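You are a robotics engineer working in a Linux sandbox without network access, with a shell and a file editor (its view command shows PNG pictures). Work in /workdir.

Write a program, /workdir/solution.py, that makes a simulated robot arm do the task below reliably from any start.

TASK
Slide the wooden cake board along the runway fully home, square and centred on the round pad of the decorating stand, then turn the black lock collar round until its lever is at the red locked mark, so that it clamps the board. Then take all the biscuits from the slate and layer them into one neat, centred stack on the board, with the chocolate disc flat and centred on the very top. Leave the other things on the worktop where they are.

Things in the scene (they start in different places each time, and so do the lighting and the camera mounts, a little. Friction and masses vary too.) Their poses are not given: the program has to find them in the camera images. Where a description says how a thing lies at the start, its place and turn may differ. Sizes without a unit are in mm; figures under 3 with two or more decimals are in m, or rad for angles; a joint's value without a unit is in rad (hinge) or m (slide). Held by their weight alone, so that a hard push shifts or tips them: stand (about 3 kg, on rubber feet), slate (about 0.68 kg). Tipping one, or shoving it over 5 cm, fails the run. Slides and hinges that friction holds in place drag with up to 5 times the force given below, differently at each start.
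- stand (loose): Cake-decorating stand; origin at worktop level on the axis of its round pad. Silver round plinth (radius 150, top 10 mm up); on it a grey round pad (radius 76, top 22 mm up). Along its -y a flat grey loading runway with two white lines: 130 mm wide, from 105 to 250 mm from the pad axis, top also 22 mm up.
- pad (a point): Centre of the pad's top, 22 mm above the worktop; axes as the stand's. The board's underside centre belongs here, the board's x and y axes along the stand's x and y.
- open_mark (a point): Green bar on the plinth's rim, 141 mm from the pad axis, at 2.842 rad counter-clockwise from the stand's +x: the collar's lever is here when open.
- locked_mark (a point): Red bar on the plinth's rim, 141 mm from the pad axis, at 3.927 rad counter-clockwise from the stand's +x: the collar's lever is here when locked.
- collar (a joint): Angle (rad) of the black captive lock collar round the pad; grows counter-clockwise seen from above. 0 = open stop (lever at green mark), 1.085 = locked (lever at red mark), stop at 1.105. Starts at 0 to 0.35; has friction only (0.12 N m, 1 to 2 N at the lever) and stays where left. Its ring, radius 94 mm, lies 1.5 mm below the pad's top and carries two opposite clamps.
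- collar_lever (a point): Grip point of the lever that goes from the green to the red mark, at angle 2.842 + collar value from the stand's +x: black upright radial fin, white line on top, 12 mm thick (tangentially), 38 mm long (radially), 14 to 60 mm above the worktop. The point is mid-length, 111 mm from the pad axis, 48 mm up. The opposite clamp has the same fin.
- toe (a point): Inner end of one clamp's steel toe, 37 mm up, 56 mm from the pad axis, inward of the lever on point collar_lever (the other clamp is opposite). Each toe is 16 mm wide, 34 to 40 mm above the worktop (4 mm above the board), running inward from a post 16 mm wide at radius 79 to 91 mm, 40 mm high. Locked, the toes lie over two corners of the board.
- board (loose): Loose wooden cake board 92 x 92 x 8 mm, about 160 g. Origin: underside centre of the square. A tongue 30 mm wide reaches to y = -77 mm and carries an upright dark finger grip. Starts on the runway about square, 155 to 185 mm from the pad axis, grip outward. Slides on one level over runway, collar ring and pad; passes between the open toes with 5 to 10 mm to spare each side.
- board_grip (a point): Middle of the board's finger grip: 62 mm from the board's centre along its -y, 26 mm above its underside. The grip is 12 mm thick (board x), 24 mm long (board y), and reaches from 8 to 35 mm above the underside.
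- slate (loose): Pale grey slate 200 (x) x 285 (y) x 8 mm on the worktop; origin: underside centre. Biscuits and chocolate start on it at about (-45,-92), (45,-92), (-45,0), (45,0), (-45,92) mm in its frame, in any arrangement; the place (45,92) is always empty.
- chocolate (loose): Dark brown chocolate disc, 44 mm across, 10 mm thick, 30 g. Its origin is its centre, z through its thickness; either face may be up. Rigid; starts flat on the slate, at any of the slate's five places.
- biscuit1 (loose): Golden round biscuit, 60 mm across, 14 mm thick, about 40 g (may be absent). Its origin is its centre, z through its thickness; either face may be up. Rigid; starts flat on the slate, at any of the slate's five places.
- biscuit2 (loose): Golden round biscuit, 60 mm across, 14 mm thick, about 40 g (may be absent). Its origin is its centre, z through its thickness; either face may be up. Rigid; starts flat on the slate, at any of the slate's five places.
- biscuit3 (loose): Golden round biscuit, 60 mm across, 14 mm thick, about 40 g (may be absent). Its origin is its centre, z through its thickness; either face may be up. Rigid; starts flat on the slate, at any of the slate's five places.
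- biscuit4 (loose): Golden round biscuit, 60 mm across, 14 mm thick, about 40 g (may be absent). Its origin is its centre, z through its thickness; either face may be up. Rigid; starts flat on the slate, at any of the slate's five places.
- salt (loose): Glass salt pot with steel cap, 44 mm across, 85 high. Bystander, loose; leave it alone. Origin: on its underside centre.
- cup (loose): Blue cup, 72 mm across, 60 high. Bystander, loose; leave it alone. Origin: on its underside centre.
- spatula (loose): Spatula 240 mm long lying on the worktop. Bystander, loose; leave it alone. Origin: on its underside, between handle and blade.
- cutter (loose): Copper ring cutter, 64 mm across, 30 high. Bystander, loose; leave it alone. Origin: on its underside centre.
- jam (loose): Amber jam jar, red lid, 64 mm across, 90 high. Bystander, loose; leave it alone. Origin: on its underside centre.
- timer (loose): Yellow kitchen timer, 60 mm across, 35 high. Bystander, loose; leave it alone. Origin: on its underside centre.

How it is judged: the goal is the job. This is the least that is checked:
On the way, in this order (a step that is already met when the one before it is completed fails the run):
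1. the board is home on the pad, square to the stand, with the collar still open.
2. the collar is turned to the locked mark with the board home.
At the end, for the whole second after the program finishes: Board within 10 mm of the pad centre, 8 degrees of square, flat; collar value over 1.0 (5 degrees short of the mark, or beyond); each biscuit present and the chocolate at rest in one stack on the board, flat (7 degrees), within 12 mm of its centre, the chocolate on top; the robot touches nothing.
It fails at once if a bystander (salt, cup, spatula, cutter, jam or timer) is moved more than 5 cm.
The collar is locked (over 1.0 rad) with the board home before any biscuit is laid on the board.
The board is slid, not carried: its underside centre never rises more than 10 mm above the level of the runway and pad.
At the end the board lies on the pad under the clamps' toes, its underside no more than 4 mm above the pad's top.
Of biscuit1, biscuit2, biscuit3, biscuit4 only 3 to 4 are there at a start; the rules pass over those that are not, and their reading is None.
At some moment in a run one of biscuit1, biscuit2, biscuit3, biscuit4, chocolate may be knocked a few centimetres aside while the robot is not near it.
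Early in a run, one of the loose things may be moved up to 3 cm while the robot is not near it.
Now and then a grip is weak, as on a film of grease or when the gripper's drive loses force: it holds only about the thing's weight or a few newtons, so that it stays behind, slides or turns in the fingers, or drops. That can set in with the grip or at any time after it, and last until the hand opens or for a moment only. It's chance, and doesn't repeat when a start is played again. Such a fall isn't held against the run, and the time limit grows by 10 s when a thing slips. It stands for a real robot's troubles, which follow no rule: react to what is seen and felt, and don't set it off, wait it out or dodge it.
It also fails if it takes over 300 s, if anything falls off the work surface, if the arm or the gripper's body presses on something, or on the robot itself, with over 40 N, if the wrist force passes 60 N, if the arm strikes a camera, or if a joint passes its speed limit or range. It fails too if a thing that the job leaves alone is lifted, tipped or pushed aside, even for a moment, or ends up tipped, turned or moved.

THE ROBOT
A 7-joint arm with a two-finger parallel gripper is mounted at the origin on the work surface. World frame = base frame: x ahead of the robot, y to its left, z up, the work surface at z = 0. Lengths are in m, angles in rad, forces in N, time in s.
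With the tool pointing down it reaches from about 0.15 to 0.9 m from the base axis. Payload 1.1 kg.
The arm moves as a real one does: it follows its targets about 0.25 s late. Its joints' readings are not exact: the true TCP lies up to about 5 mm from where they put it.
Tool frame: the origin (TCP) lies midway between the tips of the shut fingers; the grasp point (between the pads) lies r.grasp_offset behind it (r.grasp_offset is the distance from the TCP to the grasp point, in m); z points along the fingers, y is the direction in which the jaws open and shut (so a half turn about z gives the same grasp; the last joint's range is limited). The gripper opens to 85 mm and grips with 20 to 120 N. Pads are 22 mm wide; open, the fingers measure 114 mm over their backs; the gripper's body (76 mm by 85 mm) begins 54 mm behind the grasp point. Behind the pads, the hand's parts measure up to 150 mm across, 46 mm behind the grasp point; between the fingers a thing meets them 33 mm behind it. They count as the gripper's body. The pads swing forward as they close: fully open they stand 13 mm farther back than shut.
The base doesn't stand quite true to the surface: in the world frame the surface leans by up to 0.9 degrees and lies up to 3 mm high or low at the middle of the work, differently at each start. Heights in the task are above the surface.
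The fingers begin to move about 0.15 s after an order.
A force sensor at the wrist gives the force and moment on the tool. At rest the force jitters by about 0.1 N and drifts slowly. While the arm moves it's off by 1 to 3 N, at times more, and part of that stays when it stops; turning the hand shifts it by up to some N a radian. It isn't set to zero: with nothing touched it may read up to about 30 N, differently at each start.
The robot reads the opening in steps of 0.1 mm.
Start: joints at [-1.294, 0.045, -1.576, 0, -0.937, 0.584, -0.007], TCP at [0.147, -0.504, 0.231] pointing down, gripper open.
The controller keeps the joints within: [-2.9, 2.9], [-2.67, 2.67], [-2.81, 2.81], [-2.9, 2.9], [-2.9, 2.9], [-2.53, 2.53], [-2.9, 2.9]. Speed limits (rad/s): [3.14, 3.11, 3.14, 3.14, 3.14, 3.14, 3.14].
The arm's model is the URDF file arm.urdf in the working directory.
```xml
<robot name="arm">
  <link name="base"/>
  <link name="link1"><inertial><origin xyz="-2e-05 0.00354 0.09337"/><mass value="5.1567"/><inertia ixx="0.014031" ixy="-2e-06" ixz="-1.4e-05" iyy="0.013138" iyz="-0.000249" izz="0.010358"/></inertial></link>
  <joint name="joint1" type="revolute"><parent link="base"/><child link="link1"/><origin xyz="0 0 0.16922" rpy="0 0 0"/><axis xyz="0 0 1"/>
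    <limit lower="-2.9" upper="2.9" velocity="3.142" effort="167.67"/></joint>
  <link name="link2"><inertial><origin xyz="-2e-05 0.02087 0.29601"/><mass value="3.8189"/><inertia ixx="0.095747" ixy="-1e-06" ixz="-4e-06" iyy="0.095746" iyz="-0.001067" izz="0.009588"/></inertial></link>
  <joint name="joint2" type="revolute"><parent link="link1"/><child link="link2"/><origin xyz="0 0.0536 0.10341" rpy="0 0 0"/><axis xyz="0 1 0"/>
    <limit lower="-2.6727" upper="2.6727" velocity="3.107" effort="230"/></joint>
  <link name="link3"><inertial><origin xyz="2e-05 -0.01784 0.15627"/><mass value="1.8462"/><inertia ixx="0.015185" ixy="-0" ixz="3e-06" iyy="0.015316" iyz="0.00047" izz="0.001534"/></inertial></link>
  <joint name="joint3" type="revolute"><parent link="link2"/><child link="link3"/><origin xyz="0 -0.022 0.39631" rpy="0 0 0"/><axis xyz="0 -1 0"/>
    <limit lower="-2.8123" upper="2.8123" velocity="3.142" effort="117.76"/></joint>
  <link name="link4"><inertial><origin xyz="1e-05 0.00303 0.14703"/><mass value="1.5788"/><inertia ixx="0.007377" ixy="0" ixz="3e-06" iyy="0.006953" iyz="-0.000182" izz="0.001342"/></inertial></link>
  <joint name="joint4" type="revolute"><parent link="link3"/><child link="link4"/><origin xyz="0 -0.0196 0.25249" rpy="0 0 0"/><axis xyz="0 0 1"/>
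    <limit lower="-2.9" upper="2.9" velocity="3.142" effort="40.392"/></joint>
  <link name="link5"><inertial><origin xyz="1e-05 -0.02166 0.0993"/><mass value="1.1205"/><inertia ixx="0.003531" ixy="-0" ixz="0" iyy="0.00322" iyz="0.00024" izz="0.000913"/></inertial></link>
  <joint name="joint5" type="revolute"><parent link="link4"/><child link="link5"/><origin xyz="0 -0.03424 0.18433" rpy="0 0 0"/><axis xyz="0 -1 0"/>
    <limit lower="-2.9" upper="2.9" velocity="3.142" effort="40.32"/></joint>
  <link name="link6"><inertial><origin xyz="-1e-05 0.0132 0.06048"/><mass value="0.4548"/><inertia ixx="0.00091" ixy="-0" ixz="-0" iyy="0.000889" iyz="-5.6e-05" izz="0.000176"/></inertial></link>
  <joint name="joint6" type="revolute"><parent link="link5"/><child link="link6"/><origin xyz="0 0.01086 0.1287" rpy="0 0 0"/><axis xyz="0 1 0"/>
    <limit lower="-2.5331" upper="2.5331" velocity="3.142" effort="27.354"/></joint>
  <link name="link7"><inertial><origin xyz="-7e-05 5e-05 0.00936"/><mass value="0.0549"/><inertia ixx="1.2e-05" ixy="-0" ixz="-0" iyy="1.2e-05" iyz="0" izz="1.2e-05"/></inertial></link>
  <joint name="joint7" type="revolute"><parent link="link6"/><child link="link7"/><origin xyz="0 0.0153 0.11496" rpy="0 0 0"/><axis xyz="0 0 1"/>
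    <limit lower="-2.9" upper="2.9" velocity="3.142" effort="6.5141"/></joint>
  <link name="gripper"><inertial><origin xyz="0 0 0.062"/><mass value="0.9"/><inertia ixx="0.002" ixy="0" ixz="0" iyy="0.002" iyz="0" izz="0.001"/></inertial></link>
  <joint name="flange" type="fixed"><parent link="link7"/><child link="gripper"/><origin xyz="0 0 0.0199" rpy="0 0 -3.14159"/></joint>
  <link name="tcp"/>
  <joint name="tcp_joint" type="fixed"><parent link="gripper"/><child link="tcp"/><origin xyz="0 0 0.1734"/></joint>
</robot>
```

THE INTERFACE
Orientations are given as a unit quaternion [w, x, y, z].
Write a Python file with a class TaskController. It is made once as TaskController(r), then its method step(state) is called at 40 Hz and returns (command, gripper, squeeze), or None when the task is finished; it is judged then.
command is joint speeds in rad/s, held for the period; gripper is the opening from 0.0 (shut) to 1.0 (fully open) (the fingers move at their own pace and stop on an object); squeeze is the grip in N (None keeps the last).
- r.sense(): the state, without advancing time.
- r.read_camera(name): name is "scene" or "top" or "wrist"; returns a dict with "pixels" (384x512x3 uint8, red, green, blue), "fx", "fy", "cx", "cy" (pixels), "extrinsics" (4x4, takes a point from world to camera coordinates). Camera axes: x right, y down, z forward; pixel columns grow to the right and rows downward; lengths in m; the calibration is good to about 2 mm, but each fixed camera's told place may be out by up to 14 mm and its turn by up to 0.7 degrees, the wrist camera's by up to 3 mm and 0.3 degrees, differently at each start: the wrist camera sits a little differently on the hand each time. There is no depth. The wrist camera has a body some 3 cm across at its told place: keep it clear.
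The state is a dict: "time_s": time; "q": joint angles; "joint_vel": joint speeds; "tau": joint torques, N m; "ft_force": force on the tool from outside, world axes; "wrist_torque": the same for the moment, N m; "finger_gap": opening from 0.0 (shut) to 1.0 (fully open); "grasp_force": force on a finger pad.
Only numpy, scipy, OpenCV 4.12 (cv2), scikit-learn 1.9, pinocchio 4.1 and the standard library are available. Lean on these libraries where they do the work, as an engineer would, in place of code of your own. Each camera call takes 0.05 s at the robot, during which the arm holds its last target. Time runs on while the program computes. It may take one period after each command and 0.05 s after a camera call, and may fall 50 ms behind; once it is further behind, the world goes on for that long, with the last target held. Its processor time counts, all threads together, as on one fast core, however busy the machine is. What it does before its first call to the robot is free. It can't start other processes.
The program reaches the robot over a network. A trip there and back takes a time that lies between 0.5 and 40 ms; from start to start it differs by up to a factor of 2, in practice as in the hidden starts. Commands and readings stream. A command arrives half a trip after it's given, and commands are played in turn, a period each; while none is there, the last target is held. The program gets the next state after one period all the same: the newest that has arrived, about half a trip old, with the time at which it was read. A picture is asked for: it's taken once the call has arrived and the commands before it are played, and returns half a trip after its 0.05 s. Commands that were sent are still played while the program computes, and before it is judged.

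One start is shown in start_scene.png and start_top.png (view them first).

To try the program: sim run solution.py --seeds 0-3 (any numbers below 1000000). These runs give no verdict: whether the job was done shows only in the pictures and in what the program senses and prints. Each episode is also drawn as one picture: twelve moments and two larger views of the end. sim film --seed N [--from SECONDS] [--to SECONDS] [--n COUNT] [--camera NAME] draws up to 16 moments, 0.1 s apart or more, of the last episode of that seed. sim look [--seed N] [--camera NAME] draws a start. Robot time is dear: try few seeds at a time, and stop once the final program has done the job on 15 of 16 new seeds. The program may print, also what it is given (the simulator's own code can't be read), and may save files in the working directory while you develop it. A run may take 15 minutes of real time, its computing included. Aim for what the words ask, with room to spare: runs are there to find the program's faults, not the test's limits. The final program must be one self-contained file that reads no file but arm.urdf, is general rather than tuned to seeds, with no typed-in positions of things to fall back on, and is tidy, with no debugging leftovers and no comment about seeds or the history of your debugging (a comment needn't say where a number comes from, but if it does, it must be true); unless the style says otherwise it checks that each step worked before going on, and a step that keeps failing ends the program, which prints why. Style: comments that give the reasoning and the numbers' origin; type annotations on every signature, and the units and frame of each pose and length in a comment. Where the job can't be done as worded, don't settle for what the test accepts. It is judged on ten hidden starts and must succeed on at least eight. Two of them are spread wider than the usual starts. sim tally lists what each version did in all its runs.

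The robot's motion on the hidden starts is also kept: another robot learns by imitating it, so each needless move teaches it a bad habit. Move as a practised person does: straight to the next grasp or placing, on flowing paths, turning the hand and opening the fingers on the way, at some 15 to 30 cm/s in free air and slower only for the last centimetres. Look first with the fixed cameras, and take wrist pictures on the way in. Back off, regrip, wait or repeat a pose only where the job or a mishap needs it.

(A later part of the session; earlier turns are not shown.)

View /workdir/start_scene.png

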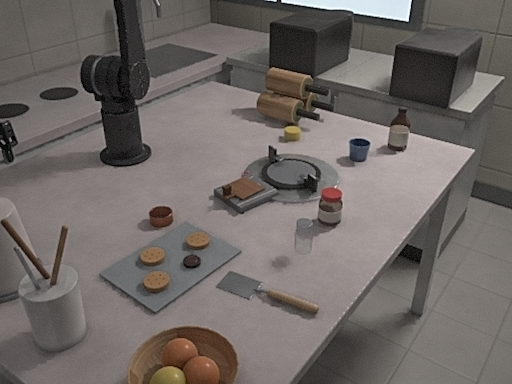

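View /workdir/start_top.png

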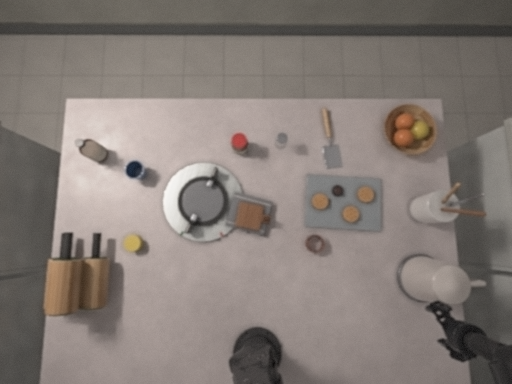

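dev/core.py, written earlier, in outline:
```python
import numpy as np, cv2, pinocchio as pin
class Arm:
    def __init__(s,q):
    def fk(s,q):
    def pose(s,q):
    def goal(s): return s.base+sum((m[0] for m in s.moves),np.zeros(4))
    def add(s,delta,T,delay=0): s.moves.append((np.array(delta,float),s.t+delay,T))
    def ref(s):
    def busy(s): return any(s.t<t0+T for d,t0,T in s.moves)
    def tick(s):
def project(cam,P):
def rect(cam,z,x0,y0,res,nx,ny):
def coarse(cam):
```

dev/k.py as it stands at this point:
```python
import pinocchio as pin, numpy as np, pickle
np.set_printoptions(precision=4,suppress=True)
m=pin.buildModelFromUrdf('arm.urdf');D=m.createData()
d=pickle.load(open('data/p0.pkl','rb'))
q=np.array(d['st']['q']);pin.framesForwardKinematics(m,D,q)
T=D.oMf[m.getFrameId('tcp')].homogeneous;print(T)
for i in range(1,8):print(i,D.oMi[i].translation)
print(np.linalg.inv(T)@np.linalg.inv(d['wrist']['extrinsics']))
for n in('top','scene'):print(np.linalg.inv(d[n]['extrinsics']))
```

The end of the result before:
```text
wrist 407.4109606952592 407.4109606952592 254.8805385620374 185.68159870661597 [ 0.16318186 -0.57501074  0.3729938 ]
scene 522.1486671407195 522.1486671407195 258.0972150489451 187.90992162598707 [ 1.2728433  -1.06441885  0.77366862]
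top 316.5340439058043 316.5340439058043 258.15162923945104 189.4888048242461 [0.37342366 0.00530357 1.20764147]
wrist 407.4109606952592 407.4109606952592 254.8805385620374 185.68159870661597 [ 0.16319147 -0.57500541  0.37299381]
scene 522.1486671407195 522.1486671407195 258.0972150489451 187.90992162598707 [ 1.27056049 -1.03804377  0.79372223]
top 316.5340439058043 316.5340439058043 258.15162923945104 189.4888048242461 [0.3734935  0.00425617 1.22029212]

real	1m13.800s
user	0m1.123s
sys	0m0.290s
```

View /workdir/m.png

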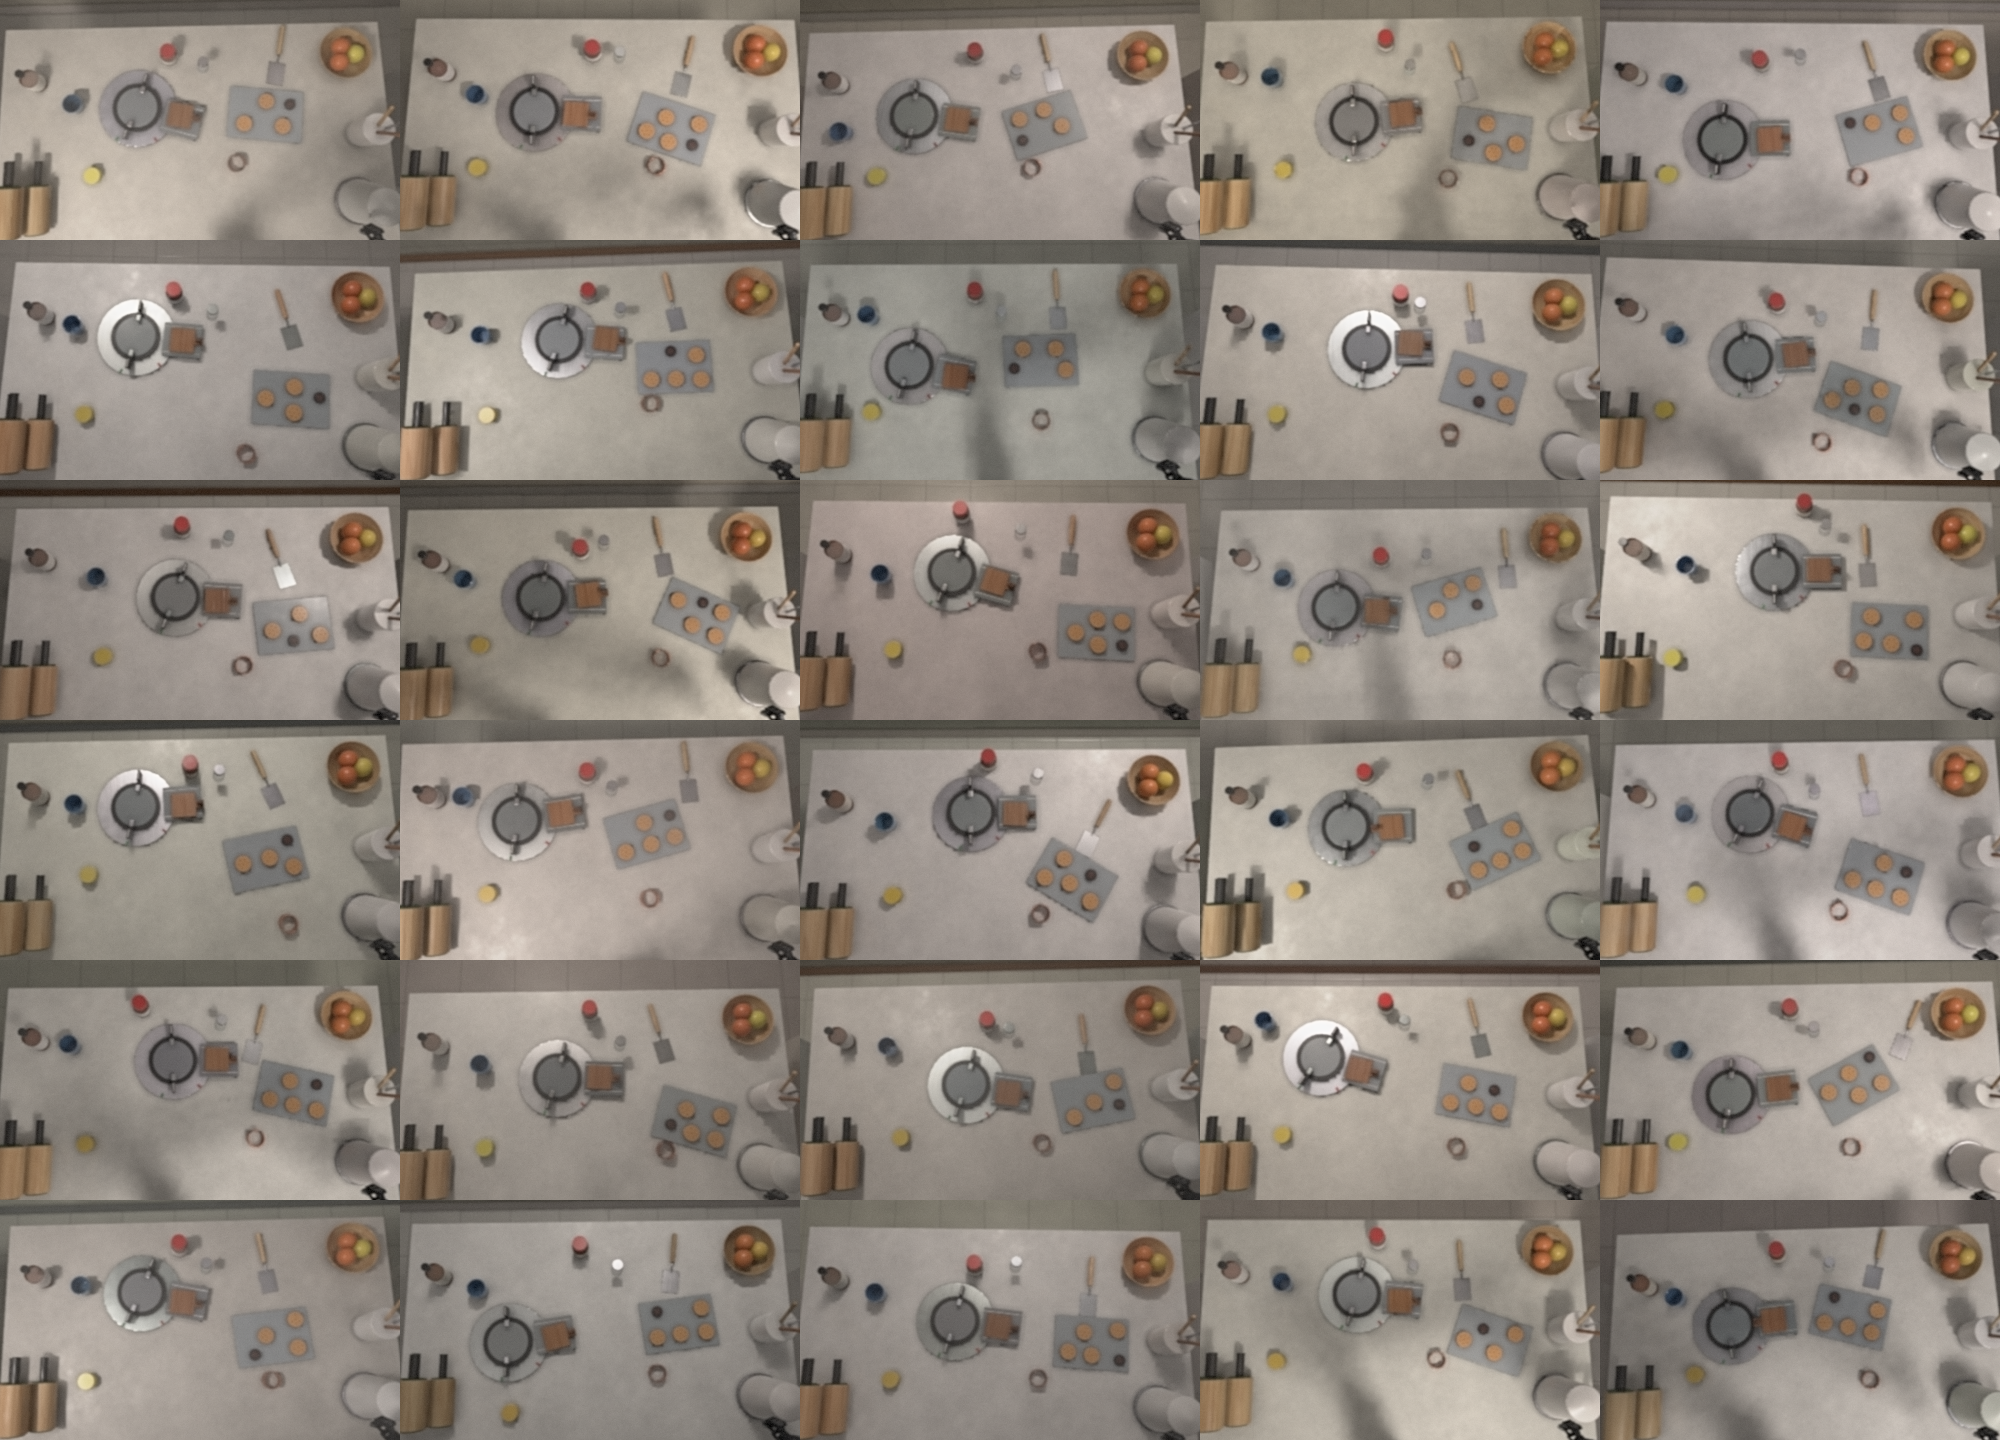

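```bash
cd /workdir; cat > dev/v3.py <<'E'
import sys;sys.path.insert(0,'dev')
from core import *
import pickle,glob
np.set_printoptions(precision=2,suppress=True,linewidth=150)
def cross(p):
    bg=p[:3].mean(); fg=p[-4:].mean(); h=(bg+fg)/2; i=np.argmax(p<h); return i-1+(p[i-1]-h)/(p[i-1]-p[i])
R=[]
for f in sorted(glob.glob('data/w/*')):
    g=cv2.imread(f).astype(float).mean(2)
    m=(g<45)
    ul=np.where(m[285,:250])[0].max(); ur=250+np.where(m[285,250:])[0].min()
    vl=cross(g[243:275,ul-17:ul-9].mean(1)[:None].clip(g[243:246,ul-17:ul-9].mean()*.6))+243
    vr=cross(g[243:275,ur+9:ur+17].mean(1).clip(g[243:246,ur+9:ur+17].mean()*.6))+243
    a=int(vl)+20;b=int(vr)+20
    Ul=ul+8-cross(g[a-5:a+6,ul-8:ul+9].mean(0)[::-1]);Ur=ur-8+cross(g[b-5:b+6,ur-8:ur+9].mean(0))
    R.append([Ul,Ur,vl,vr,Ur-Ul])
R=np.array(R);print(R[:12],R.mean(0),R.std(0),R.min(0),R.max(0))
out=[]
for n,f in enumerate(sorted(glob.glob('data/p1_*'))):
    log,pics=pickle.load(open(f,'rb'))
    P={t:c for t,nm,c,*_ in pics if nm=='wrist'}
    c=P['grip9'];o=np.linalg.inv(c['extrinsics'])[:2,3]
    out.append(rect(c,.022,o[0]-.11,o[1]-.02,.00025,880,880)[...,::-1])
cv2.imwrite('m.png',np.hstack(out))
E
python3 dev/v3.py
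```

View /workdir/m.png

```text
[[120.18 362.47 259.14 259.92 242.28]
 [121.14 364.66 260.69 258.26 243.52]
 [121.25 360.48 247.8  247.65 239.23]
 [124.96 366.69 257.28 257.61 241.72]
 [118.38 361.29 258.71 259.14 242.9 ]
 [127.05 371.27 253.59 252.6  244.22]
 [120.59 364.84 254.84 254.96 244.25]
 [123.67 364.72 253.09 252.3  241.05]
 [121.75 360.84 257.18 257.86 239.09]
 [127.62 371.89 251.77 252.86 244.27]
 [119.51 364.11 260.35 260.35 244.61]
 [122.21 364.85 257.02 256.6  242.64]] [121.49 364.04 253.77 254.29 242.56] [5.78 5.05 4.4  5.05 6.24] [109.64 353.68 245.78 246.37 211.57] [149.58 379.7  262.78 268.9  258.9 ]
```

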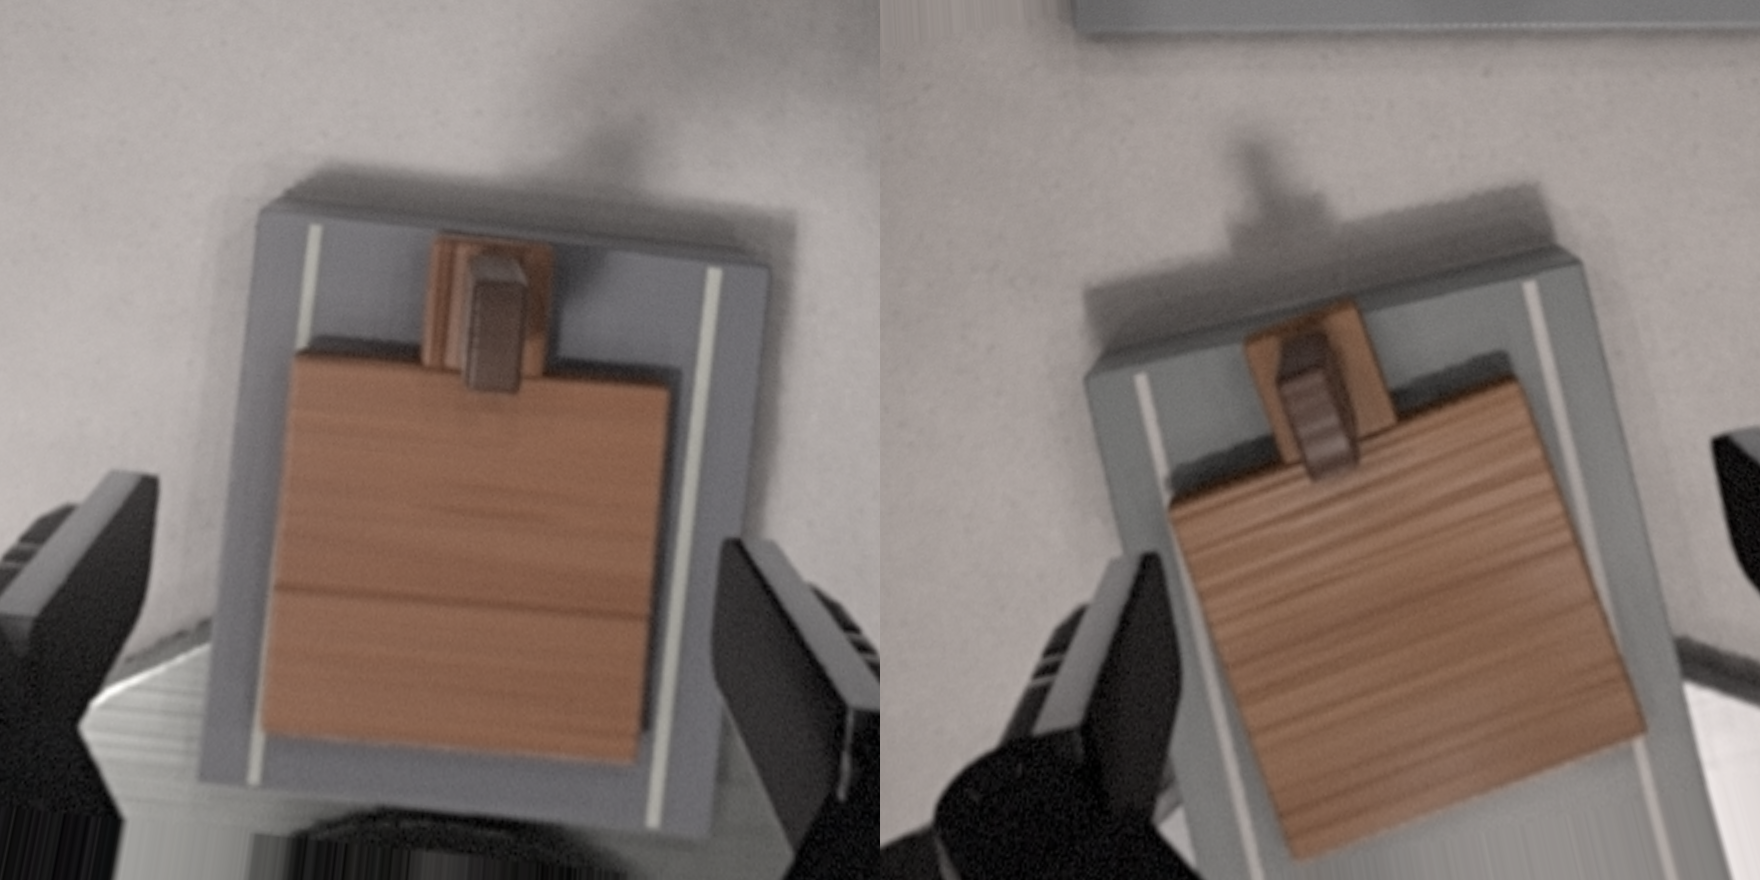

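```bash
cd /workdir; cat > dev/a_head.py <<'E'
"""Slide the cake board home, lock the collar, and stack the biscuits and the chocolate.

The top camera finds things roughly; wrist pictures taken on the way in measure them against the
fingers, which cancels the errors of the joint readings and the lean of the worktop. The hand's
path is a sum of overlapping smooth strokes, so a correction blends into a move under way.

Units are m, rad, s and N, and positions are in the world frame, unless a comment says otherwise.
A hand pose is (x, y, z, yaw) of the TCP with the tool pointing down; yaw is the heading of the
tool's x axis (the camera's side). An object pose is (x, y, z, yaw) of its origin, lying level.
"""
from __future__ import annotations

from dataclasses import dataclass, replace
from typing import Any, Callable, Generator

import cv2
import numpy as np
import pinocchio as pin
from scipy.optimize import least_squares

cv2.setNumThreads(1)  # All threads' time counts, so more of them only add overhead.

Array = np.ndarray
Steps = Generator[None, None, Any]  # A routine that yields once per control period.

# ---- Sizes from the task description (m, rad). Heights are above the worktop. ----
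PAD_RADIUS, PAD_TOP = 0.076, 0.022
RING_RADIUS, RING_TOP = 0.094, 0.0205
LEVER_RADIUS, LEVER_TOP, LEVER_THICKNESS = 0.111, 0.060, 0.012
LEVER_OPEN, COLLAR_LOCKED = 2.842, 1.085  # Lever's angle in the stand's frame; collar's value.
BOARD_HALF, BOARD_THICKNESS = 0.046, 0.008
TONGUE_HALF, TONGUE_END = 0.015, -0.077  # Board frame.
GRIP_Y, GRIP_THICKNESS, GRIP_TOP = -0.062, 0.012, 0.035  # Board frame.
SLATE_TOP = 0.008
MAX_OPENING, FINGER_THICKNESS, PAD_HALF_WIDTH = 0.085, 0.0145, 0.011

# ---- Details measured in wrist pictures (m). ----
LINE_X, LINE_WIDTH = 0.050, 0.003  # The runway's white lines, stand frame.
LEVER_LINE_WIDTH = 0.005
PRICK_RADIUS = 0.017  # A biscuit has a prick in the middle and six on a circle of this radius.
BOSS_RADIUS = 0.013  # The chocolate's redder middle.
# Camera-side inner corner of an open fingertip, tool frame: the mean over many starts.
OPEN_TIP = np.array([0.011, 0.0425, -0.013])


@dataclass(frozen=True)
class Kind:
    """A kind of piece to stack."""
    name: str
    radius: float  # m
    thickness: float  # m


BISCUIT = Kind("biscuit", 0.030, 0.014)
CHOCOLATE = Kind("chocolate", 0.022, 0.010)


@dataclass
class Piece:
    """A biscuit or the chocolate as it was seen."""
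    kind: Kind
    top: Array  # Centre of the upper face (m, world).
    normal: Array  # Unit normal of the upper face (world).

    @property
    def centre(self) -> Array:
        """The piece's centre (m, world)."""
        return self.top - self.normal * self.kind.thickness / 2

    @property
    def tilt(self) -> float:
        """Angle from lying flat (rad)."""
        return float(np.arccos(min(self.normal[2], 1.0)))


UP = np.array([0.0, 0.0, 1.0])


def wrap(angle: Any, period: float = 2 * np.pi) -> Any:
    """The angle (rad) brought within half a period of zero."""
    return (angle + period / 2) % period - period / 2


def heading(angle: Any) -> Array:
    """Level unit vector(s) at the angle(s) (rad) from +x."""
    return np.stack([np.cos(angle), np.sin(angle), np.zeros_like(angle)], -1)


def turned(vectors: Any, yaw: float) -> Array:
    """Vectors (..., 3) turned about z by yaw (rad)."""
    c, s = np.cos(yaw), np.sin(yaw)
    return np.asarray(vectors) @ np.array([[c, s, 0.0], [-s, c, 0.0], [0.0, 0.0, 1.0]])


def placed(points: Any, pose: Array) -> Array:
    """Points (m) given in an object's frame, in the world."""
    return turned(points, pose[3]) + pose[:3]


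def apart(a: Array, b: Array) -> float:
    """Level distance (m) between two points or poses."""
    return float(np.hypot(*(a[:2] - b[:2])))


def tip_setback(opening: float) -> float:
    """How far (m) the fingertips stand behind the TCP at an opening (m).

    The pads swing on an arc, from 0 when shut to the stated 13 mm when fully open.
    """
    return 0.013 * (opening / MAX_OPENING) ** 2.6


E
cat > dev/b_vision.py <<'E'
# =========================================== Pictures ===========================================

GREY, WARM = 0, 1  # Channels of a View.
EDGE_STEP = np.array([2.5, 0.008])  # Least slope per pixel that counts as an edge, by channel.


class View:
    """A picture with its calibration, and which of its pixels the hand leaves free."""

    def __init__(self, shot: dict, shift: Array) -> None:
        """shift corrects the camera's told place (m, camera frame)."""
        self.rgb = np.asarray(shot["pixels"]).astype(np.float32)
        red, green, blue = cv2.split(self.rgb)
        # Warmth tells wood and biscuit from all the greys and, being a ratio, ignores shadows.
        self.channels = ((red + green + blue) / 3, (red - blue) / (red + blue + 10))
        self.free = np.ones(red.shape, np.float32)
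        self.intrinsics = np.array([[shot["fx"], 0, shot["cx"]], [0, shot["fy"], shot["cy"]], [0, 0, 1]])
        extrinsics = np.asarray(shot["extrinsics"])
        self.rotation = extrinsics[:3, :3]  # World to camera.
        self.origin = self.rotation.T @ (shift - extrinsics[:3, 3])  # m, world
        self.tool = np.eye(4)  # Tool to world when a wrist picture was taken.

    def project(self, points: Array) -> Array:
        """Pixels (..., 2) of world points (..., 3)."""
        rays = (points - self.origin) @ (self.intrinsics @ self.rotation).T
        return rays[..., :2] / np.maximum(rays[..., 2:], 1e-3)

    @staticmethod
    def sample(image: Array, pixels: Array) -> Array:
        """Interpolated values at a 2-D array of pixels; zero outside the picture."""
        return cv2.remap(image, pixels.astype(np.float32), None, cv2.INTER_LINEAR)

    def sees(self, pixels: Array) -> Array:
        """Whether each of a 2-D array of pixels is in the picture and not hidden."""
        return self.sample(self.free, pixels) > 0.99

    def hide(self, points: Array) -> None:
        """Mark what lies behind the convex hull of world points (n, 3) as hidden."""
        hull = cv2.convexHull(np.round(self.project(points)).astype(np.int32))
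        cv2.fillConvexPoly(self.free, hull, 0.0)

    def hide_hand(self, opening: float) -> None:
        """Mark the fingers, at this opening (m), and their links as hidden."""
        half, tip = opening / 2, -tip_setback(opening)
        # Boxes in the tool frame (m): half-width in x, range of y, range of z.
        boxes = ((0.012, (half - 0.001, half + 0.010), (tip + 0.001, tip - 0.040)),
                 (0.011, (half, half + 0.016), (tip - 0.018, tip - 0.040)),
                 (0.019, (half, half + 0.050), (tip - 0.040, tip - 0.075)))
        for side in (-1, 1):
            for width, ys, zs in boxes:
                corners = np.array([[x, side * y, z] for x in (-width, width) for y in ys for z in zs])
                self.hide(corners @ self.tool[:3, :3].T + self.tool[:3, 3])


class Plan:
    """A view resampled onto a level square, so that things have their true size and shape."""

    def __init__(self, view: View, centre: Array, half: float, cell: float) -> None:
        """centre (m, world) also sets the height; half is half the side and cell the grid (m)."""
        self.view, self.cell = view, cell
        steps = np.arange(-half, half, cell)
        x, y = np.meshgrid(centre[0] + steps, centre[1] + steps)
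        self.points = np.dstack([x, y, np.full_like(x, centre[2])])  # m, world
        self.pixels = view.project(self.points)
        self.seen = view.sees(self.pixels).astype(np.float32)
        self.light = np.log(view.sample(view.channels[GREY], self.pixels) + 5)
        self.warm = view.sample(view.channels[WARM], self.pixels)

    def band(self, image: Array, inner: float, outer: float, least: float = 0.6) -> Array:
        """Mean over an annulus (radii in m) about every cell; NaN if under `least` of it is seen."""
        size = int(outer / self.cell) + 1
        radius = np.hypot(*np.mgrid[-size:size + 1, -size:size + 1]) * self.cell
        kernel = ((radius >= inner) & (radius < outer)).astype(np.float32)
        total, share = (cv2.filter2D(layer, -1, kernel / kernel.sum(), borderType=cv2.BORDER_CONSTANT)
                        for layer in (image * self.seen, self.seen))
        return np.where(share > least, total / np.maximum(share, least), np.nan)

    def peaks(self, score: Array, least: float, spacing: float) -> list[Array]:
        """World points (m) where the score peaks above `least`, best first, `spacing` (m) apart."""
        score = np.nan_to_num(score, nan=-np.inf, neginf=-np.inf)
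        found = []
        while score.max() > least:
            point = self.points[np.unravel_index(score.argmax(), score.shape)]
            found.append(point)
            score[np.hypot(*(self.points[..., :2] - point[:2]).T).T < spacing] = -np.inf
        return found


# ========================================= Outline fits =========================================

# An outline has a row for each edge point, in the object's frame (m):
#   0:3 the point, 3:6 the outward normal, 6 the height of the wall below it, 7 the channel,
#   8 whether that channel rises (+1) or falls (-1) going outward.
# Where a wall faces the camera, the visible edge is its foot; a wall of NaN height is left out then.

def outline(points: Array, normals: Array, wall: float, channel: int, rise: int) -> Array:
    """Outline rows for points and normals (n, 3)."""
    return np.hstack([points, np.broadcast_to(normals, points.shape),
                      np.tile([wall, channel, rise], (len(points), 1))])


def circle(radius: float, z: float, wall: float, channel: int, rise: int, count: int) -> Array:
    """Outline of a level circle about the origin (m)."""
    normals = heading(np.linspace(0, 2 * np.pi, count, endpoint=False))
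    return outline(radius * normals + z * UP, normals, wall, channel, rise)


def edges(corners: list, z: float, wall: float, channel: int, spacing: float) -> Array:
    """Outline of a level chain of (x, y) corners (m) that runs anticlockwise round a bright thing."""
    rows = []
    for start, end in zip(corners, corners[1:]):
        start, end = np.array([*start, z]), np.array([*end, z])
        length = np.linalg.norm(end - start)
        along = (end - start) / length
        # Corners are blurred, so the points stop 2 mm short of them.
        steps = np.linspace(0.002, length - 0.002, max(2, int(length / spacing)))
        rows.append(outline(start + np.outer(steps, along), np.cross(along, UP), wall, channel, -1))
    return np.vstack(rows)


def stripe(x: float, width: float, y_from: float, y_to: float, z: float, spacing: float) -> Array:
    """Outline of the long sides of a white line that runs along y (m)."""
    right, left = x + width / 2, x - width / 2
    return np.vstack([edges([(right, y_from), (right, y_to)], z, 0, GREY, spacing),
                      edges([(left, y_to), (left, y_from)], z, 0, GREY, spacing)])


STAND_OUTLINE = np.vstack(  # Origin at worktop level on the pad's axis.
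    [circle(PAD_RADIUS, PAD_TOP, 0, GREY, -1, 90), circle(RING_RADIUS, RING_TOP, np.nan, GREY, 1, 90)]
    + [stripe(x, LINE_WIDTH, -0.245, -0.110, PAD_TOP, 0.006) for x in (-LINE_X, LINE_X)])
BOARD_OUTLINE = edges(  # Origin at the centre of the square's underside.
    [(TONGUE_HALF, TONGUE_END), (TONGUE_HALF, -BOARD_HALF), (BOARD_HALF, -BOARD_HALF),
     (BOARD_HALF, BOARD_HALF), (-BOARD_HALF, BOARD_HALF), (-BOARD_HALF, -BOARD_HALF),
     (-TONGUE_HALF, -BOARD_HALF), (-TONGUE_HALF, TONGUE_END), (TONGUE_HALF, TONGUE_END)],
    BOARD_THICKNESS, BOARD_THICKNESS, WARM, 0.003)
PIECE_OUTLINES = {  # Origin at the centre of the upper face.
    BISCUIT: circle(BISCUIT.radius, 0, BISCUIT.thickness, WARM, -1, 60),
    CHOCOLATE: np.vstack([circle(CHOCOLATE.radius, 0, CHOCOLATE.thickness, GREY, 1, 48),
                          circle(BOSS_RADIUS, 0, 0, WARM, -1, 32)])}


def edge_offsets(view: View, pixels: Array, normals: Array, channel: Array, rise: Array,
                 reach: int) -> tuple[Array, Array]:
    """Distance (px) along each normal to the strongest edge within reach, NaN if there is none.

    Also returns which of the points can be seen at all.
    """
    steps = np.arange(-reach - 2, reach + 3)
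    grid = pixels[:, None] + steps[:, None] * normals[:, None]
    across = normals[:, None, ::-1] * [1, -1]
    profile = np.where(channel[:, None] == GREY, *(
        sum(view.sample(image, grid + side * across) for side in (-1, 0, 1)) / 3 for image in view.channels))
    seen = view.sees(grid)
    slope = (profile[:, 2:] - profile[:, :-2]) / 2 * rise[:, None] * (seen[:, 2:] & seen[:, :-2])
    rows, best = np.arange(len(pixels)), slope[:, 1:-1].argmax(1) + 1
    before, peak, after = (slope[rows, best + k] for k in (-1, 0, 1))
    offset = steps[best + 1] + 0.5 * (before - after) / np.minimum(before - 2 * peak + after, -1e-9)
    found = (peak > EDGE_STEP[channel]) & (peak >= np.maximum(before, after))
    visible = seen[:, reach - 1:reach + 6].all(1)
    return np.where(found & visible, offset, np.nan), visible


def fit_outline(view: View, model: Array, guess: Array, spread: Any, reach: int = 12) -> Array | None:
    """The object pose near the guess at which the model lies on the picture's edges, or None.

    spread says how far each of x, y, z (m) and yaw (rad) may well be out, and holds what the
    picture leaves open. reach is the first search width (px).
    """
    pose, spread = np.array(guess, float), np.asarray(spread)
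    for width in (reach, max(reach // 2, 3), 3):
        normals = turned(model[:, 3:6], pose[3])
        facing = np.sum(normals * (view.origin - placed(model[:, :3], pose)), 1) > 0
        points = model[:, :3] - np.outer(np.where(facing, model[:, 6], 0), UP)
        keep = np.isfinite(points[:, 2])
        points, normals, rows = points[keep], normals[keep], model[keep]
        world = placed(points, pose)
        pixels = view.project(world)
        along = view.project(world + 1e-3 * np.cross(UP, normals)) - pixels
        outward = along[:, ::-1] * [-1, 1] / np.linalg.norm(along, axis=1, keepdims=True)
        offset, visible = edge_offsets(view, pixels, outward, rows[:, 7].astype(int), rows[:, 8], width)
        found = np.isfinite(offset)
        if found.sum() < 12:
            return None
        points, outward = points[found], outward[found]
        goals = pixels[found] + offset[found, None] * outward

        def misses(trial: Array) -> Array:
            """Edge misses (px), then the distance from the guess in spreads."""
            miss = np.sum((view.project(placed(points, trial)) - goals) * outward, 1)
            return np.concatenate([miss, 0.5 * (trial - guess) / spread])

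        result = least_squares(misses, pose, loss="cauchy", f_scale=width / 4, x_scale=[1, 1, 1, 15],
                               ftol=1e-3, max_nfev=8)
        pose = result.x
    agreeing = np.sum(np.abs(result.fun[:-4]) < 1.2)
    return pose if agreeing >= max(12, 0.4 * visible.sum()) else None


def mount_shift(view: View) -> Array | None:
    """Error of the wrist camera's told place (m, camera frame), from the fully open fingertips."""
    x, y, z = OPEN_TIP
    rows = []
    for side in (-1, 1):  # The end of each finger, and the inner edge of its tip (tool frame).
        rows.append(outline(np.linspace([x, side * (y + 0.0015), z], [x, side * (y + 0.0055), z], 8),
                            np.array([1.0, 0, 0]), 0, GREY, 1))
        rows.append(outline(np.linspace([x - 0.004, side * y, z], [x - 0.015, side * y, z], 12),
                            np.array([0.0, -side, 0]), 0, GREY, 1))
    model = np.vstack(rows)
    model[:, :3] = model[:, :3] @ view.tool[:3, :3].T
    model[:, 3:6] = model[:, 3:6] @ view.tool[:3, :3].T
    told = np.append(view.tool[:3, 3], 0.0)
    # The ends are short, so the inner edges must be in place before the ends can be found.
    pose = told
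    for _ in range(2):
        pose = fit_outline(view, model, pose, [0.005, 0.005, 0.005, 1e-3], 14)
        if pose is None:
            return None
    return view.rotation @ (told - pose)[:3]


# ===================================== Stand, board and collar =====================================

def spot_pad(plan: Plan) -> Array | None:
    """Rough pad centre (m, world): the middle of a dark ring with lighter things on both sides."""
    pad, ring, plinth = (plan.band(plan.light, inner, outer, 0.15)
                         for inner, outer in ((0.062, 0.074), (0.078, 0.092), (0.097, 0.109)))
    return next(iter(plan.peaks(np.minimum(pad, plinth) - ring, 0.2, 2.0)), None)


def spot_board(view: View, pad: Array) -> Array | None:
    """Rough board pose: the warmest board-sized patch on the stand, its tongue away from the pad."""
    plan = Plan(view, pad + BOARD_THICKNESS * UP, 0.28, 0.003)
    warmth = plan.band(plan.warm, 0, BOARD_HALF) - plan.band(plan.warm, 0.068, 0.080, 0.2)
    warmth[np.linalg.norm(plan.points - pad, axis=2) > 0.22] = np.nan
    centre = next(iter(plan.peaks(warmth, 0.08, 2.0)), None)
    if centre is None:
        return None
    return np.array([*centre[:2], pad[2], np.arctan2(*(pad - centre)[1::-1]) - np.pi / 2])


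def best_turn(view: View, channel: int, inside: Array, beside: list[Array], pose: Array,
              turns: Array) -> tuple[float, float]:
    """The turn (rad, added to the pose's yaw) at which a pattern stands out most, and by how much.

    The pattern is a set of points (m, object frame) that are higher in the channel than each set
    of points beside them.
    """
    pixels = [view.project(np.stack([placed(points, pose + [0, 0, 0, turn]) for turn in turns]))
              for points in [inside, *beside]]
    seen = np.all([view.sees(grid) for grid in pixels], 0)
    values = [view.sample(view.channels[channel], grid) for grid in pixels]
    contrast = np.min([values[0] - other for other in values[1:]], 0)
    score = np.sum(contrast * seen, 1) / np.maximum(seen.sum(1), len(inside) / 3)
    return float(turns[score.argmax()]), float(score.max())


def find_board(view: View, guess: Array) -> Array | None:
    """Board pose from a guess whose centre is good to some mm but whose yaw may be far out."""
    points, normals = BOARD_OUTLINE[:, :3], BOARD_OUTLINE[:, 3:6]
    turn, _ = best_turn(view, WARM, points - 0.004 * normals, [points + 0.004 * normals], guess,
                        np.arange(-0.6, 0.6, 0.04))
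    return fit_outline(view, BOARD_OUTLINE, guess + [0, 0, 0, turn], [0.01, 0.01, 0.005, 0.1])


def find_stand(view: View, guess: Array) -> Array | None:
    """Stand pose in a wrist view, searching 8 cm about the guess: the ring first, then the lines."""
    pad = spot_pad(Plan(view, guess[:3] + PAD_TOP * UP, 0.18, 0.003))
    if pad is None:
        return None
    spread = [0.01, 0.01, 0.01, 0.1]
    ring = STAND_OUTLINE[np.hypot(*STAND_OUTLINE[:, :2].T) < 0.1]
    pose = fit_outline(view, ring, np.array([*pad[:2], *guess[2:]]), spread)
    if pose is None:
        return None
    lines = np.array([[x, y, PAD_TOP] for x in (-LINE_X, LINE_X) for y in np.arange(-0.24, -0.11, 0.005)])
    aside = np.array([0.004, 0.0, 0.0])
    turn, contrast = best_turn(view, GREY, lines, [lines - aside, lines + aside], pose,
                               np.arange(-0.35, 0.35, 0.006))
    return fit_outline(view, STAND_OUTLINE, pose + [0, 0, 0, turn], spread, 6) if contrast > 3 else None


def spot_collar(view: View, stand: Array) -> float:
    """Rough collar value (rad) in the top view, where the two fins are dark streaks on the plinth."""
    fins = np.array([[side * x, 0, 0.045] for side in (-1, 1) for x in np.arange(0.098, 0.128, 0.003)])
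    aside = np.array([0.0, 0.018, 0.0])
    turn, _ = best_turn(view, GREY, np.vstack([fins - aside, fins + aside]), [np.vstack([fins, fins])],
                        stand + [0, 0, 0, LEVER_OPEN], np.arange(0, 0.45, 0.02))
    return turn


def find_collar(view: View, stand: Array) -> float | None:
    """Collar value (rad) in a wrist view, from the white line on top of either black fin."""
    lines = np.array([[side * x, 0, LEVER_TOP] for side in (-1, 1) for x in np.arange(0.099, 0.124, 0.002)])
    inset, aside = np.array([0.0, 0.001, 0.0]), np.array([0.0, 0.0042, 0.0])
    both = np.vstack([lines, lines])
    turn, contrast = best_turn(view, GREY, np.vstack([lines - inset, lines + inset]),
                               [both - aside, both + aside], stand + [0, 0, 0, LEVER_OPEN],
                               np.arange(-0.1, 1.2, 0.005))
    return turn if contrast > 15 else None


# ============================================ Pieces ============================================

def spot_pieces(plan: Plan) -> list[Piece]:
    """Biscuits and chocolate by colour and size, taken to lie flat at the plan's height."""
    red, green, blue = cv2.split(plan.view.sample(plan.view.rgb, plan.pixels))
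    warm = plan.warm - np.median(plan.warm[plan.seen > 0])  # The median takes out the light's tint.
    # Green lies about halfway from blue to red in a biscuit; it is nearer red in the yellow timer
    # and nearer blue in wood, copper, oranges and the jam's lid.
    hue = (green - blue) / np.maximum(red - blue, 1)
    golden = ((warm > 0.14) & (hue > 0.38) & (hue < 0.68)).astype(np.float32)
    biscuits = plan.peaks(plan.band(golden, 0, 0.027) - plan.band(golden, 0.034, 0.042, 0.3), 0.6, 0.05)
    darkness = plan.band(plan.light, 0.026, 0.034, 0.3) - np.maximum(
        plan.band(plan.light, 0, 0.010), plan.band(plan.light, 0.010, 0.020))
    boss = plan.band(warm, 0, 0.012)
    chocolates = plan.peaks(np.where((boss > 0.04) & (boss < 0.3), darkness, np.nan), 0.35, 0.04)
    return ([Piece(BISCUIT, point, UP) for point in biscuits]
            + [Piece(CHOCOLATE, point, UP) for point in chocolates])


def fit_piece(view: View, guess: Piece) -> Piece | None:
    """A flat piece measured by its outline in a wrist view; its size gives its height."""
    pose = fit_outline(view, PIECE_OUTLINES[guess.kind], np.append(guess.top, 0.0), [0.02, 0.02, 0.02, 1.0])
    return None if pose is None else Piece(guess.kind, pose[:3], UP)


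def pricked_biscuits(view: View) -> list[Piece]:
    """Every biscuit whose seven pricks show in a wrist view, with its height and tilt.

    Unlike the outline, the pricks show just as well on wood or on another biscuit.
    """
    red = cv2.GaussianBlur(view.rgb[..., 0], (0, 0), 1.0)
    depth = 1 - red / (cv2.morphologyEx(red, cv2.MORPH_CLOSE, np.ones((17, 17), np.uint8)) + 1)
    mask = (depth > 0.18) & (cv2.blur(view.channels[WARM], (5, 5)) > 0.15)
    _, _, boxes, centres = cv2.connectedComponentsWithStats(mask.astype(np.uint8))
    width, height, area = boxes[:, 2:].T
    pricks = centres[(area >= 6) & (np.maximum(width, height) < 17) & (area > 0.55 * width * height)
                     & (np.maximum(width, height) <= 2 * np.minimum(width, height))]
    pattern = np.vstack([np.zeros(3), PRICK_RADIUS * heading(-np.arange(6) * np.pi / 3)])
    biscuits = []
    for middle in pricks if len(pricks) >= 7 else []:
        spokes = pricks - middle
        spokes = spokes[np.argsort(np.hypot(*spokes.T))[1:7]]
        spokes = spokes[np.argsort(np.arctan2(spokes[:, 1], spokes[:, 0]))]
        if np.abs(spokes[:3] + spokes[3:]).max() > 0.2 * np.abs(spokes).max():
            continue  # Opposite pricks of one biscuit balance about its middle one.
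        _, turns, places, errors = cv2.solvePnPGeneric(
            pattern, np.vstack([middle, middle + spokes]), view.intrinsics, None, flags=cv2.SOLVEPNP_IPPE)
        options = [(Piece(BISCUIT, view.origin + view.rotation.T @ place.ravel(),
                          view.rotation.T @ cv2.Rodrigues(turn)[0][:, 2]), error)
                   for turn, place, error in zip(turns, places, np.ravel(errors)) if error < 1.0]
        if options:  # A flat pattern allows two mirrored tilts: in doubt the flatter one is taken.
            biscuits.append(min(options, key=lambda o: (o[1] / 0.15) ** 2 + (o[0].tilt / 0.3) ** 2)[0])
    return biscuits


E
cat > dev/t2.py <<'E'
import pickle,glob,time,sys
exec(open('dev/a_head.py').read()+open('dev/b_vision.py').read())
sys.path.insert(0,'dev');import core
np.set_printoptions(precision=1,suppress=True,linewidth=170)
d=pickle.load(open('data/p0.pkl','rb'));a=core.Arm(d['st']['q']);T0=a.fk(d['st']['q']);M=d['wrist']['extrinsics']@T0
def wv(c,sh,op=.085):
    v=View(c,sh);v.tool=np.linalg.inv(c['extrinsics'])@M
    if op is not None: v.hide_hand(op)
    return v
f=lambda p: None if p is None else np.r_[p[:3]*1e3,np.degrees(p[3:])]
if __name__=='__main__':
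  S=[]
  for fn in sorted(glob.glob('data/w/*')):
    c=dict(d['wrist']);c['pixels']=cv2.imread(fn)[...,::-1]
    s=mount_shift(wv(c,np.zeros(3),None))
    if s is None: print(fn,'none')
    else: S.append(M[:3,:3].T@s*1e3)
  S=np.array(S);print(S.T,'mean',S.mean(0).round(2).tolist(),S.std(0))
  for fn in sorted(glob.glob('data/p1_*')):
    log,pics=pickle.load(open(fn,'rb'))
    sh=mount_shift(wv(pics[0][2],np.zeros(3),None));print('shift',M[:3,:3].T@sh*1e3)
    print('touch z',min(a.pose(l[0]['q'])[2] for l in log[:650]))
    t=time.time();top=View(pics[2][2],np.zeros(3));pl=Plan(top,np.array([.3,0,.022]),.65,.004);pad=spot_pad(pl);b=spot_board(top,pad);ps=spot_pieces(pl)
    st=np.r_[pad[:2],0,b[3]];print(time.time()-t,f(pad),f(b),spot_collar(top,st),[(p.kind.name,f(p.top)) for p in ps])
    for tag,nm,c,s0,s1,k in pics[4:]:
        if nm!='wrist':continue
        t=time.time();v=wv(c,sh,s1['finger_gap']*.085)
        s=find_stand(v,st) if tag.startswith('grip16') else fit_outline(v,STAND_OUTLINE,st,[.005,.005,.005,.02],8)
        if s is not None and tag=='grip16': st=s
        t1=time.time();bb=spot_board(v,st[:3]+.022*UP); bb=None if bb is None else find_board(v,bb);t2=time.time()
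        print(tag,'stand',f(s),'board',f(bb),'collar',find_collar(v,st if s is None else s),'ms',int((t1-t)*1e3),int((t2-t1)*1e3))
        t=time.time();B=pricked_biscuits(v);t1=time.time()
        for p in sorted(B,key=lambda p:p.top[1]):print('     prick',f(p.top),round(np.degrees(p.tilt),1),'edge',f(getattr(fit_piece(v,p),'top',None)),int((t1-t)*1e3))
        for p in spot_pieces(Plan(v,np.r_[v.tool[:2,3],.02],.15,.003)):
            if p.kind is CHOCOLATE: print('     choc',f(p.top),f(getattr(fit_piece(v,p),'top',None)))
E
python3 dev/t2.py
```

```text
[[ 2.4  1.8 -0.7  1.7  2.  -0.1  0.3  0.5  2.6 -0.4  2.1  1.4 -0.  -2.1  1.5 -0.7 -2.1 -0.6 -0.   3.3 -0.  -1.4  1.4  0.9  2.3  0.2  1.1  1.3 -1.7  1.6  1.9 -0.7  0.3
  -1.5 -1.   1.2 -0.4 -2.3 -0.8  1.9]
 [ 0.4 -0.1  0.6 -1.1  0.9 -2.3 -0.1 -0.6  0.5 -2.5  0.2 -0.3 -1.4 -0.1  0.2  0.3  1.8  0.2  1.2 -0.5  1.6 -1.6 -0.2  0.6  0.  -0.8  1.3  1.1 -1.4  1.4 -2.3  1.3 -0.9
   0.3  2.3  1.2  2.6 -0.8  3.8  1. ]
 [ 1.6  2.4 -1.2  1.3  1.9  2.   2.2  0.4 -0.3  2.   3.   1.6  2.1  1.4 -0.1 -1.6  1.  -1.2  0.6  3.   0.8  2.5 -0.2  2.6  0.6  1.7  1.2  0.4  1.5  0.3  1.   0.6  2.5
   2.4 -0.1 -1.1  0.   1.1  1.7  2.6]] mean [0.43, 0.2, 1.11] [1.4 1.3 1.2]
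shift [1.7 2.2 1.9]
touch z 0.022710055309263538
0.12201261520385742 [530. 346.  22.] [547.  171.   22.    5.5] 0.34 [('biscuit', array([ 354., -254.,   22.])), ('biscuit', array([ 382., -166.,   22.])), ('biscuit', array([ 470., -154.,   22.])), ('biscuit', array([ 794., -498.,   22.])), ('chocolate', array([338., 598.,  22.])), ('chocolate', array([ 462., -254.,   22.])), ('chocolate', array([174., 642.,  22.])), ('chocolate', array([238., 642.,  22.])), ('chocolate', array([278., 642.,  22.]))]
grip16_mv stand None board None collar None ms 9 8
grip16_mv stand None board None collar None ms 13 8
     choc [318.3 -84.7  20. ] None
grip16_mv stand [546.9 326.   -0.8   6.4] board [562.4 156.1  17.5   4.8] collar None ms 23 16
grip16 stand [546.8 326.1  -0.6   6.3] board [562.2 155.8  18.1   4.8] collar None ms 21 15
grip9 stand [546.1 326.   -0.9   6.5] board [561.4 157.   17.    4.9] collar None ms 6 17
lev15_mv stand [546.2 326.1  -0.9   6.5] board [561.4 156.6  17.3   5. ] collar None ms 6 16
lev15_mv stand [546.6 326.9  -0.8   6.3] board [561.5 155.1  20.2   5. ] collar None ms 6 16
lev15_mv stand [545.8 327.4  -2.1   6.3] board None collar 0.19500000000000026 ms 7 10
     choc [407.6 438.4  20. ] None
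lev15 stand [545.6 327.4  -2.6   6.3] board None collar 0.19000000000000025 ms 7 15
     choc [410.  440.2  20. ] None
lev9 stand [545.4 327.2  -2.5   6.5] board None collar 0.19000000000000025 ms 6 10
     choc [410.3 440.9  20. ] None
pad13 stand [544.5 329.2  -1.9   6.4] board None collar 0.19500000000000026 ms 6 8
     choc [414.6 443.3  20. ] None
pad45 stand [544.4 329.2  -2.4   6.3] board None collar None ms 6 8
bis14_mv stand [544.7 329.2  -2.    6.4] board None collar 0.19000000000000025 ms 7 8
bis14_mv stand [546.7 328.9  -1.    6.3] board [561.8 156.9  19.3   5. ] collar None ms 7 16
     choc [570.4  88.8  20. ] None
bis14_mv stand None board None collar None ms 1 8
     prick [ 390.8 -183.9   23.2] 0.4 edge [ 388.9 -188.    16. ] 2
     prick [ 482.6 -175.    22.4] 0.6 edge [ 483.3 -177.7   17. ] 2
     choc [311.4 -87.8  20. ] None
bis14_mv stand None board None collar None ms 1 8
     prick [ 365.7 -274.8   22.7] 0.7 edge [ 364.9 -276.4   19.3] 2
     prick [ 392.  -184.8   23.8] 2.9 edge [ 392.  -185.1   23.1] 2
     choc [ 473.2 -270.1   20. ] [ 473.3 -276.1    9.4]
     choc [ 356.2 -123.1   20. ] None
bis14 stand None board None collar None ms 1 8
     prick [ 365.7 -274.7   23. ] 0.1 edge [ 365.  -275.9   20.1] 2
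     prick [ 392.  -184.8   21.9] 2.3 edge [ 392.1 -185.2   22.7] 2
     choc [ 472.5 -271.    20. ] [ 473.4 -275.7    9.4]
     choc [ 346.5 -115.    20. ] None
bis6 stand None board None collar None ms 1 8
     prick [ 365.6 -274.7   22.8] 0.9 edge [ 364.8 -276.1   19.3] 2
     prick [ 392.  -184.8   23. ] 1.0 edge [ 392.  -184.8   21.5] 2
     choc [ 469.9 -271.7   20. ] [ 473.4 -275.6   11.9]
shift [ 2.7 -0.2  1.1]
touch z 0.024967031439514148
0.10046505928039551 [514. 282.  22.] [477.  107.   22.  -11.9] 0.32 [('biscuit', array([ 538., -138.,   22.])), ('biscuit', array([ 442., -270.,   22.])), ('biscuit', array([ 522., -226.,   22.])), ('biscuit', array([ 442., -182.,   22.])), ('chocolate', array([466., -98.,  22.])), ('chocolate', array([358., 586.,  22.])), ('chocolate', array([350., 414.,  22.]))]
grip16_mv stand None board None collar None ms 8 8
     choc [ 291.9 -206.1   20. ] None
grip16_mv stand None board None collar None ms 8 8
     prick [ 528.5 -145.    17.5] 0.6 edge [ 531.9 -144.1   11.6] 2
     choc [ 453.8 -110.5   20. ] [ 448.1 -113.9   44.5]
     choc [ 291.8 -140.5   20. ] None
grip16_mv stand None board [468.9 105.1  17.4 -20.1] collar None ms 22 15
grip16 stand [503.  236.7  26.3 -12.8] board [468.3 104.7  17.6 -20. ] collar None ms 23 16
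grip9 stand [504.6 236.4  20.4 -13.3] board [463.   94.   31.9 -20.2] collar None ms 7 16
lev15_mv stand [506.3 236.1  28.7 -13.2] board None collar None ms 7 17
lev15_mv stand None board [471.   96.7  44.9 -19.7] collar None ms 6 16
     choc [435.8  54.8  20. ] None
lev15_mv stand None board None collar None ms 7 10
lev15 stand None board None collar None ms 7 11
     choc [354.6 404.9  20. ] None
lev9 stand None board None collar None ms 5 8
pad13 stand None board None collar None ms 6 8
     choc [450.7 149.2  20. ] None
pad45 stand None board None collar 0.8400000000000009 ms 1 8
bis14_mv stand None board None collar None ms 7 8
     choc [449.3 142.5  20. ] None
bis14_mv stand None board [468.  104.4  18.3 -19.9] collar None ms 7 17
     choc [431.2  38.8  20. ] None
bis14_mv stand [506.2 236.1  33.6 -13.3] board None collar None ms 6 16
     prick [ 509.4 -231.5   18.2] 0.9 edge [ 508.8 -236.5   11.9] 2
     prick [ 528.6 -142.8   20.1] 1.2 edge [ 528.6 -144.4   17.3] 2
     choc [464.  -99.4  20. ] [ 456.3 -102.    10.2]
     choc [ 329.  -138.4   20. ] None
bis14_mv stand None board None collar None ms 1 8
     prick [ 510.8 -230.8   18.8] 0.9 edge [ 510.8 -231.9   16.2] 2
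     prick [ 435.4 -183.9   16.6] 1.8 edge [ 434.9 -184.3   15.4] 2
     prick [ 530.2 -142.8   18.8] 3.0 edge [ 529.8 -142.7   21.2] 2
     choc [ 460.8 -107.3   20. ] [ 460.5 -101.6   22.5]
bis14 stand None board None collar None ms 1 8
     prick [ 511.  -230.8   18.4] 1.2 edge [ 510.9 -231.6   16.4] 2
     prick [ 435.3 -183.6   16.2] 0.4 edge [ 435.2 -184.    15.7] 2
     prick [ 530.3 -142.6   18.6] 5.7 edge [ 530.  -142.7   21.1] 2
     choc [ 457.6 -105.9   20. ] None
bis6 stand None board None collar None ms 1 8
     prick [ 510.6 -230.5   18.3] 0.7 edge [ 510.6 -232.    14.9] 2
     prick [ 435.3 -183.3   17.5] 0.7 edge [ 433.9 -184.1   13.9] 2
     choc [ 458.  -106.3   20. ] None
```

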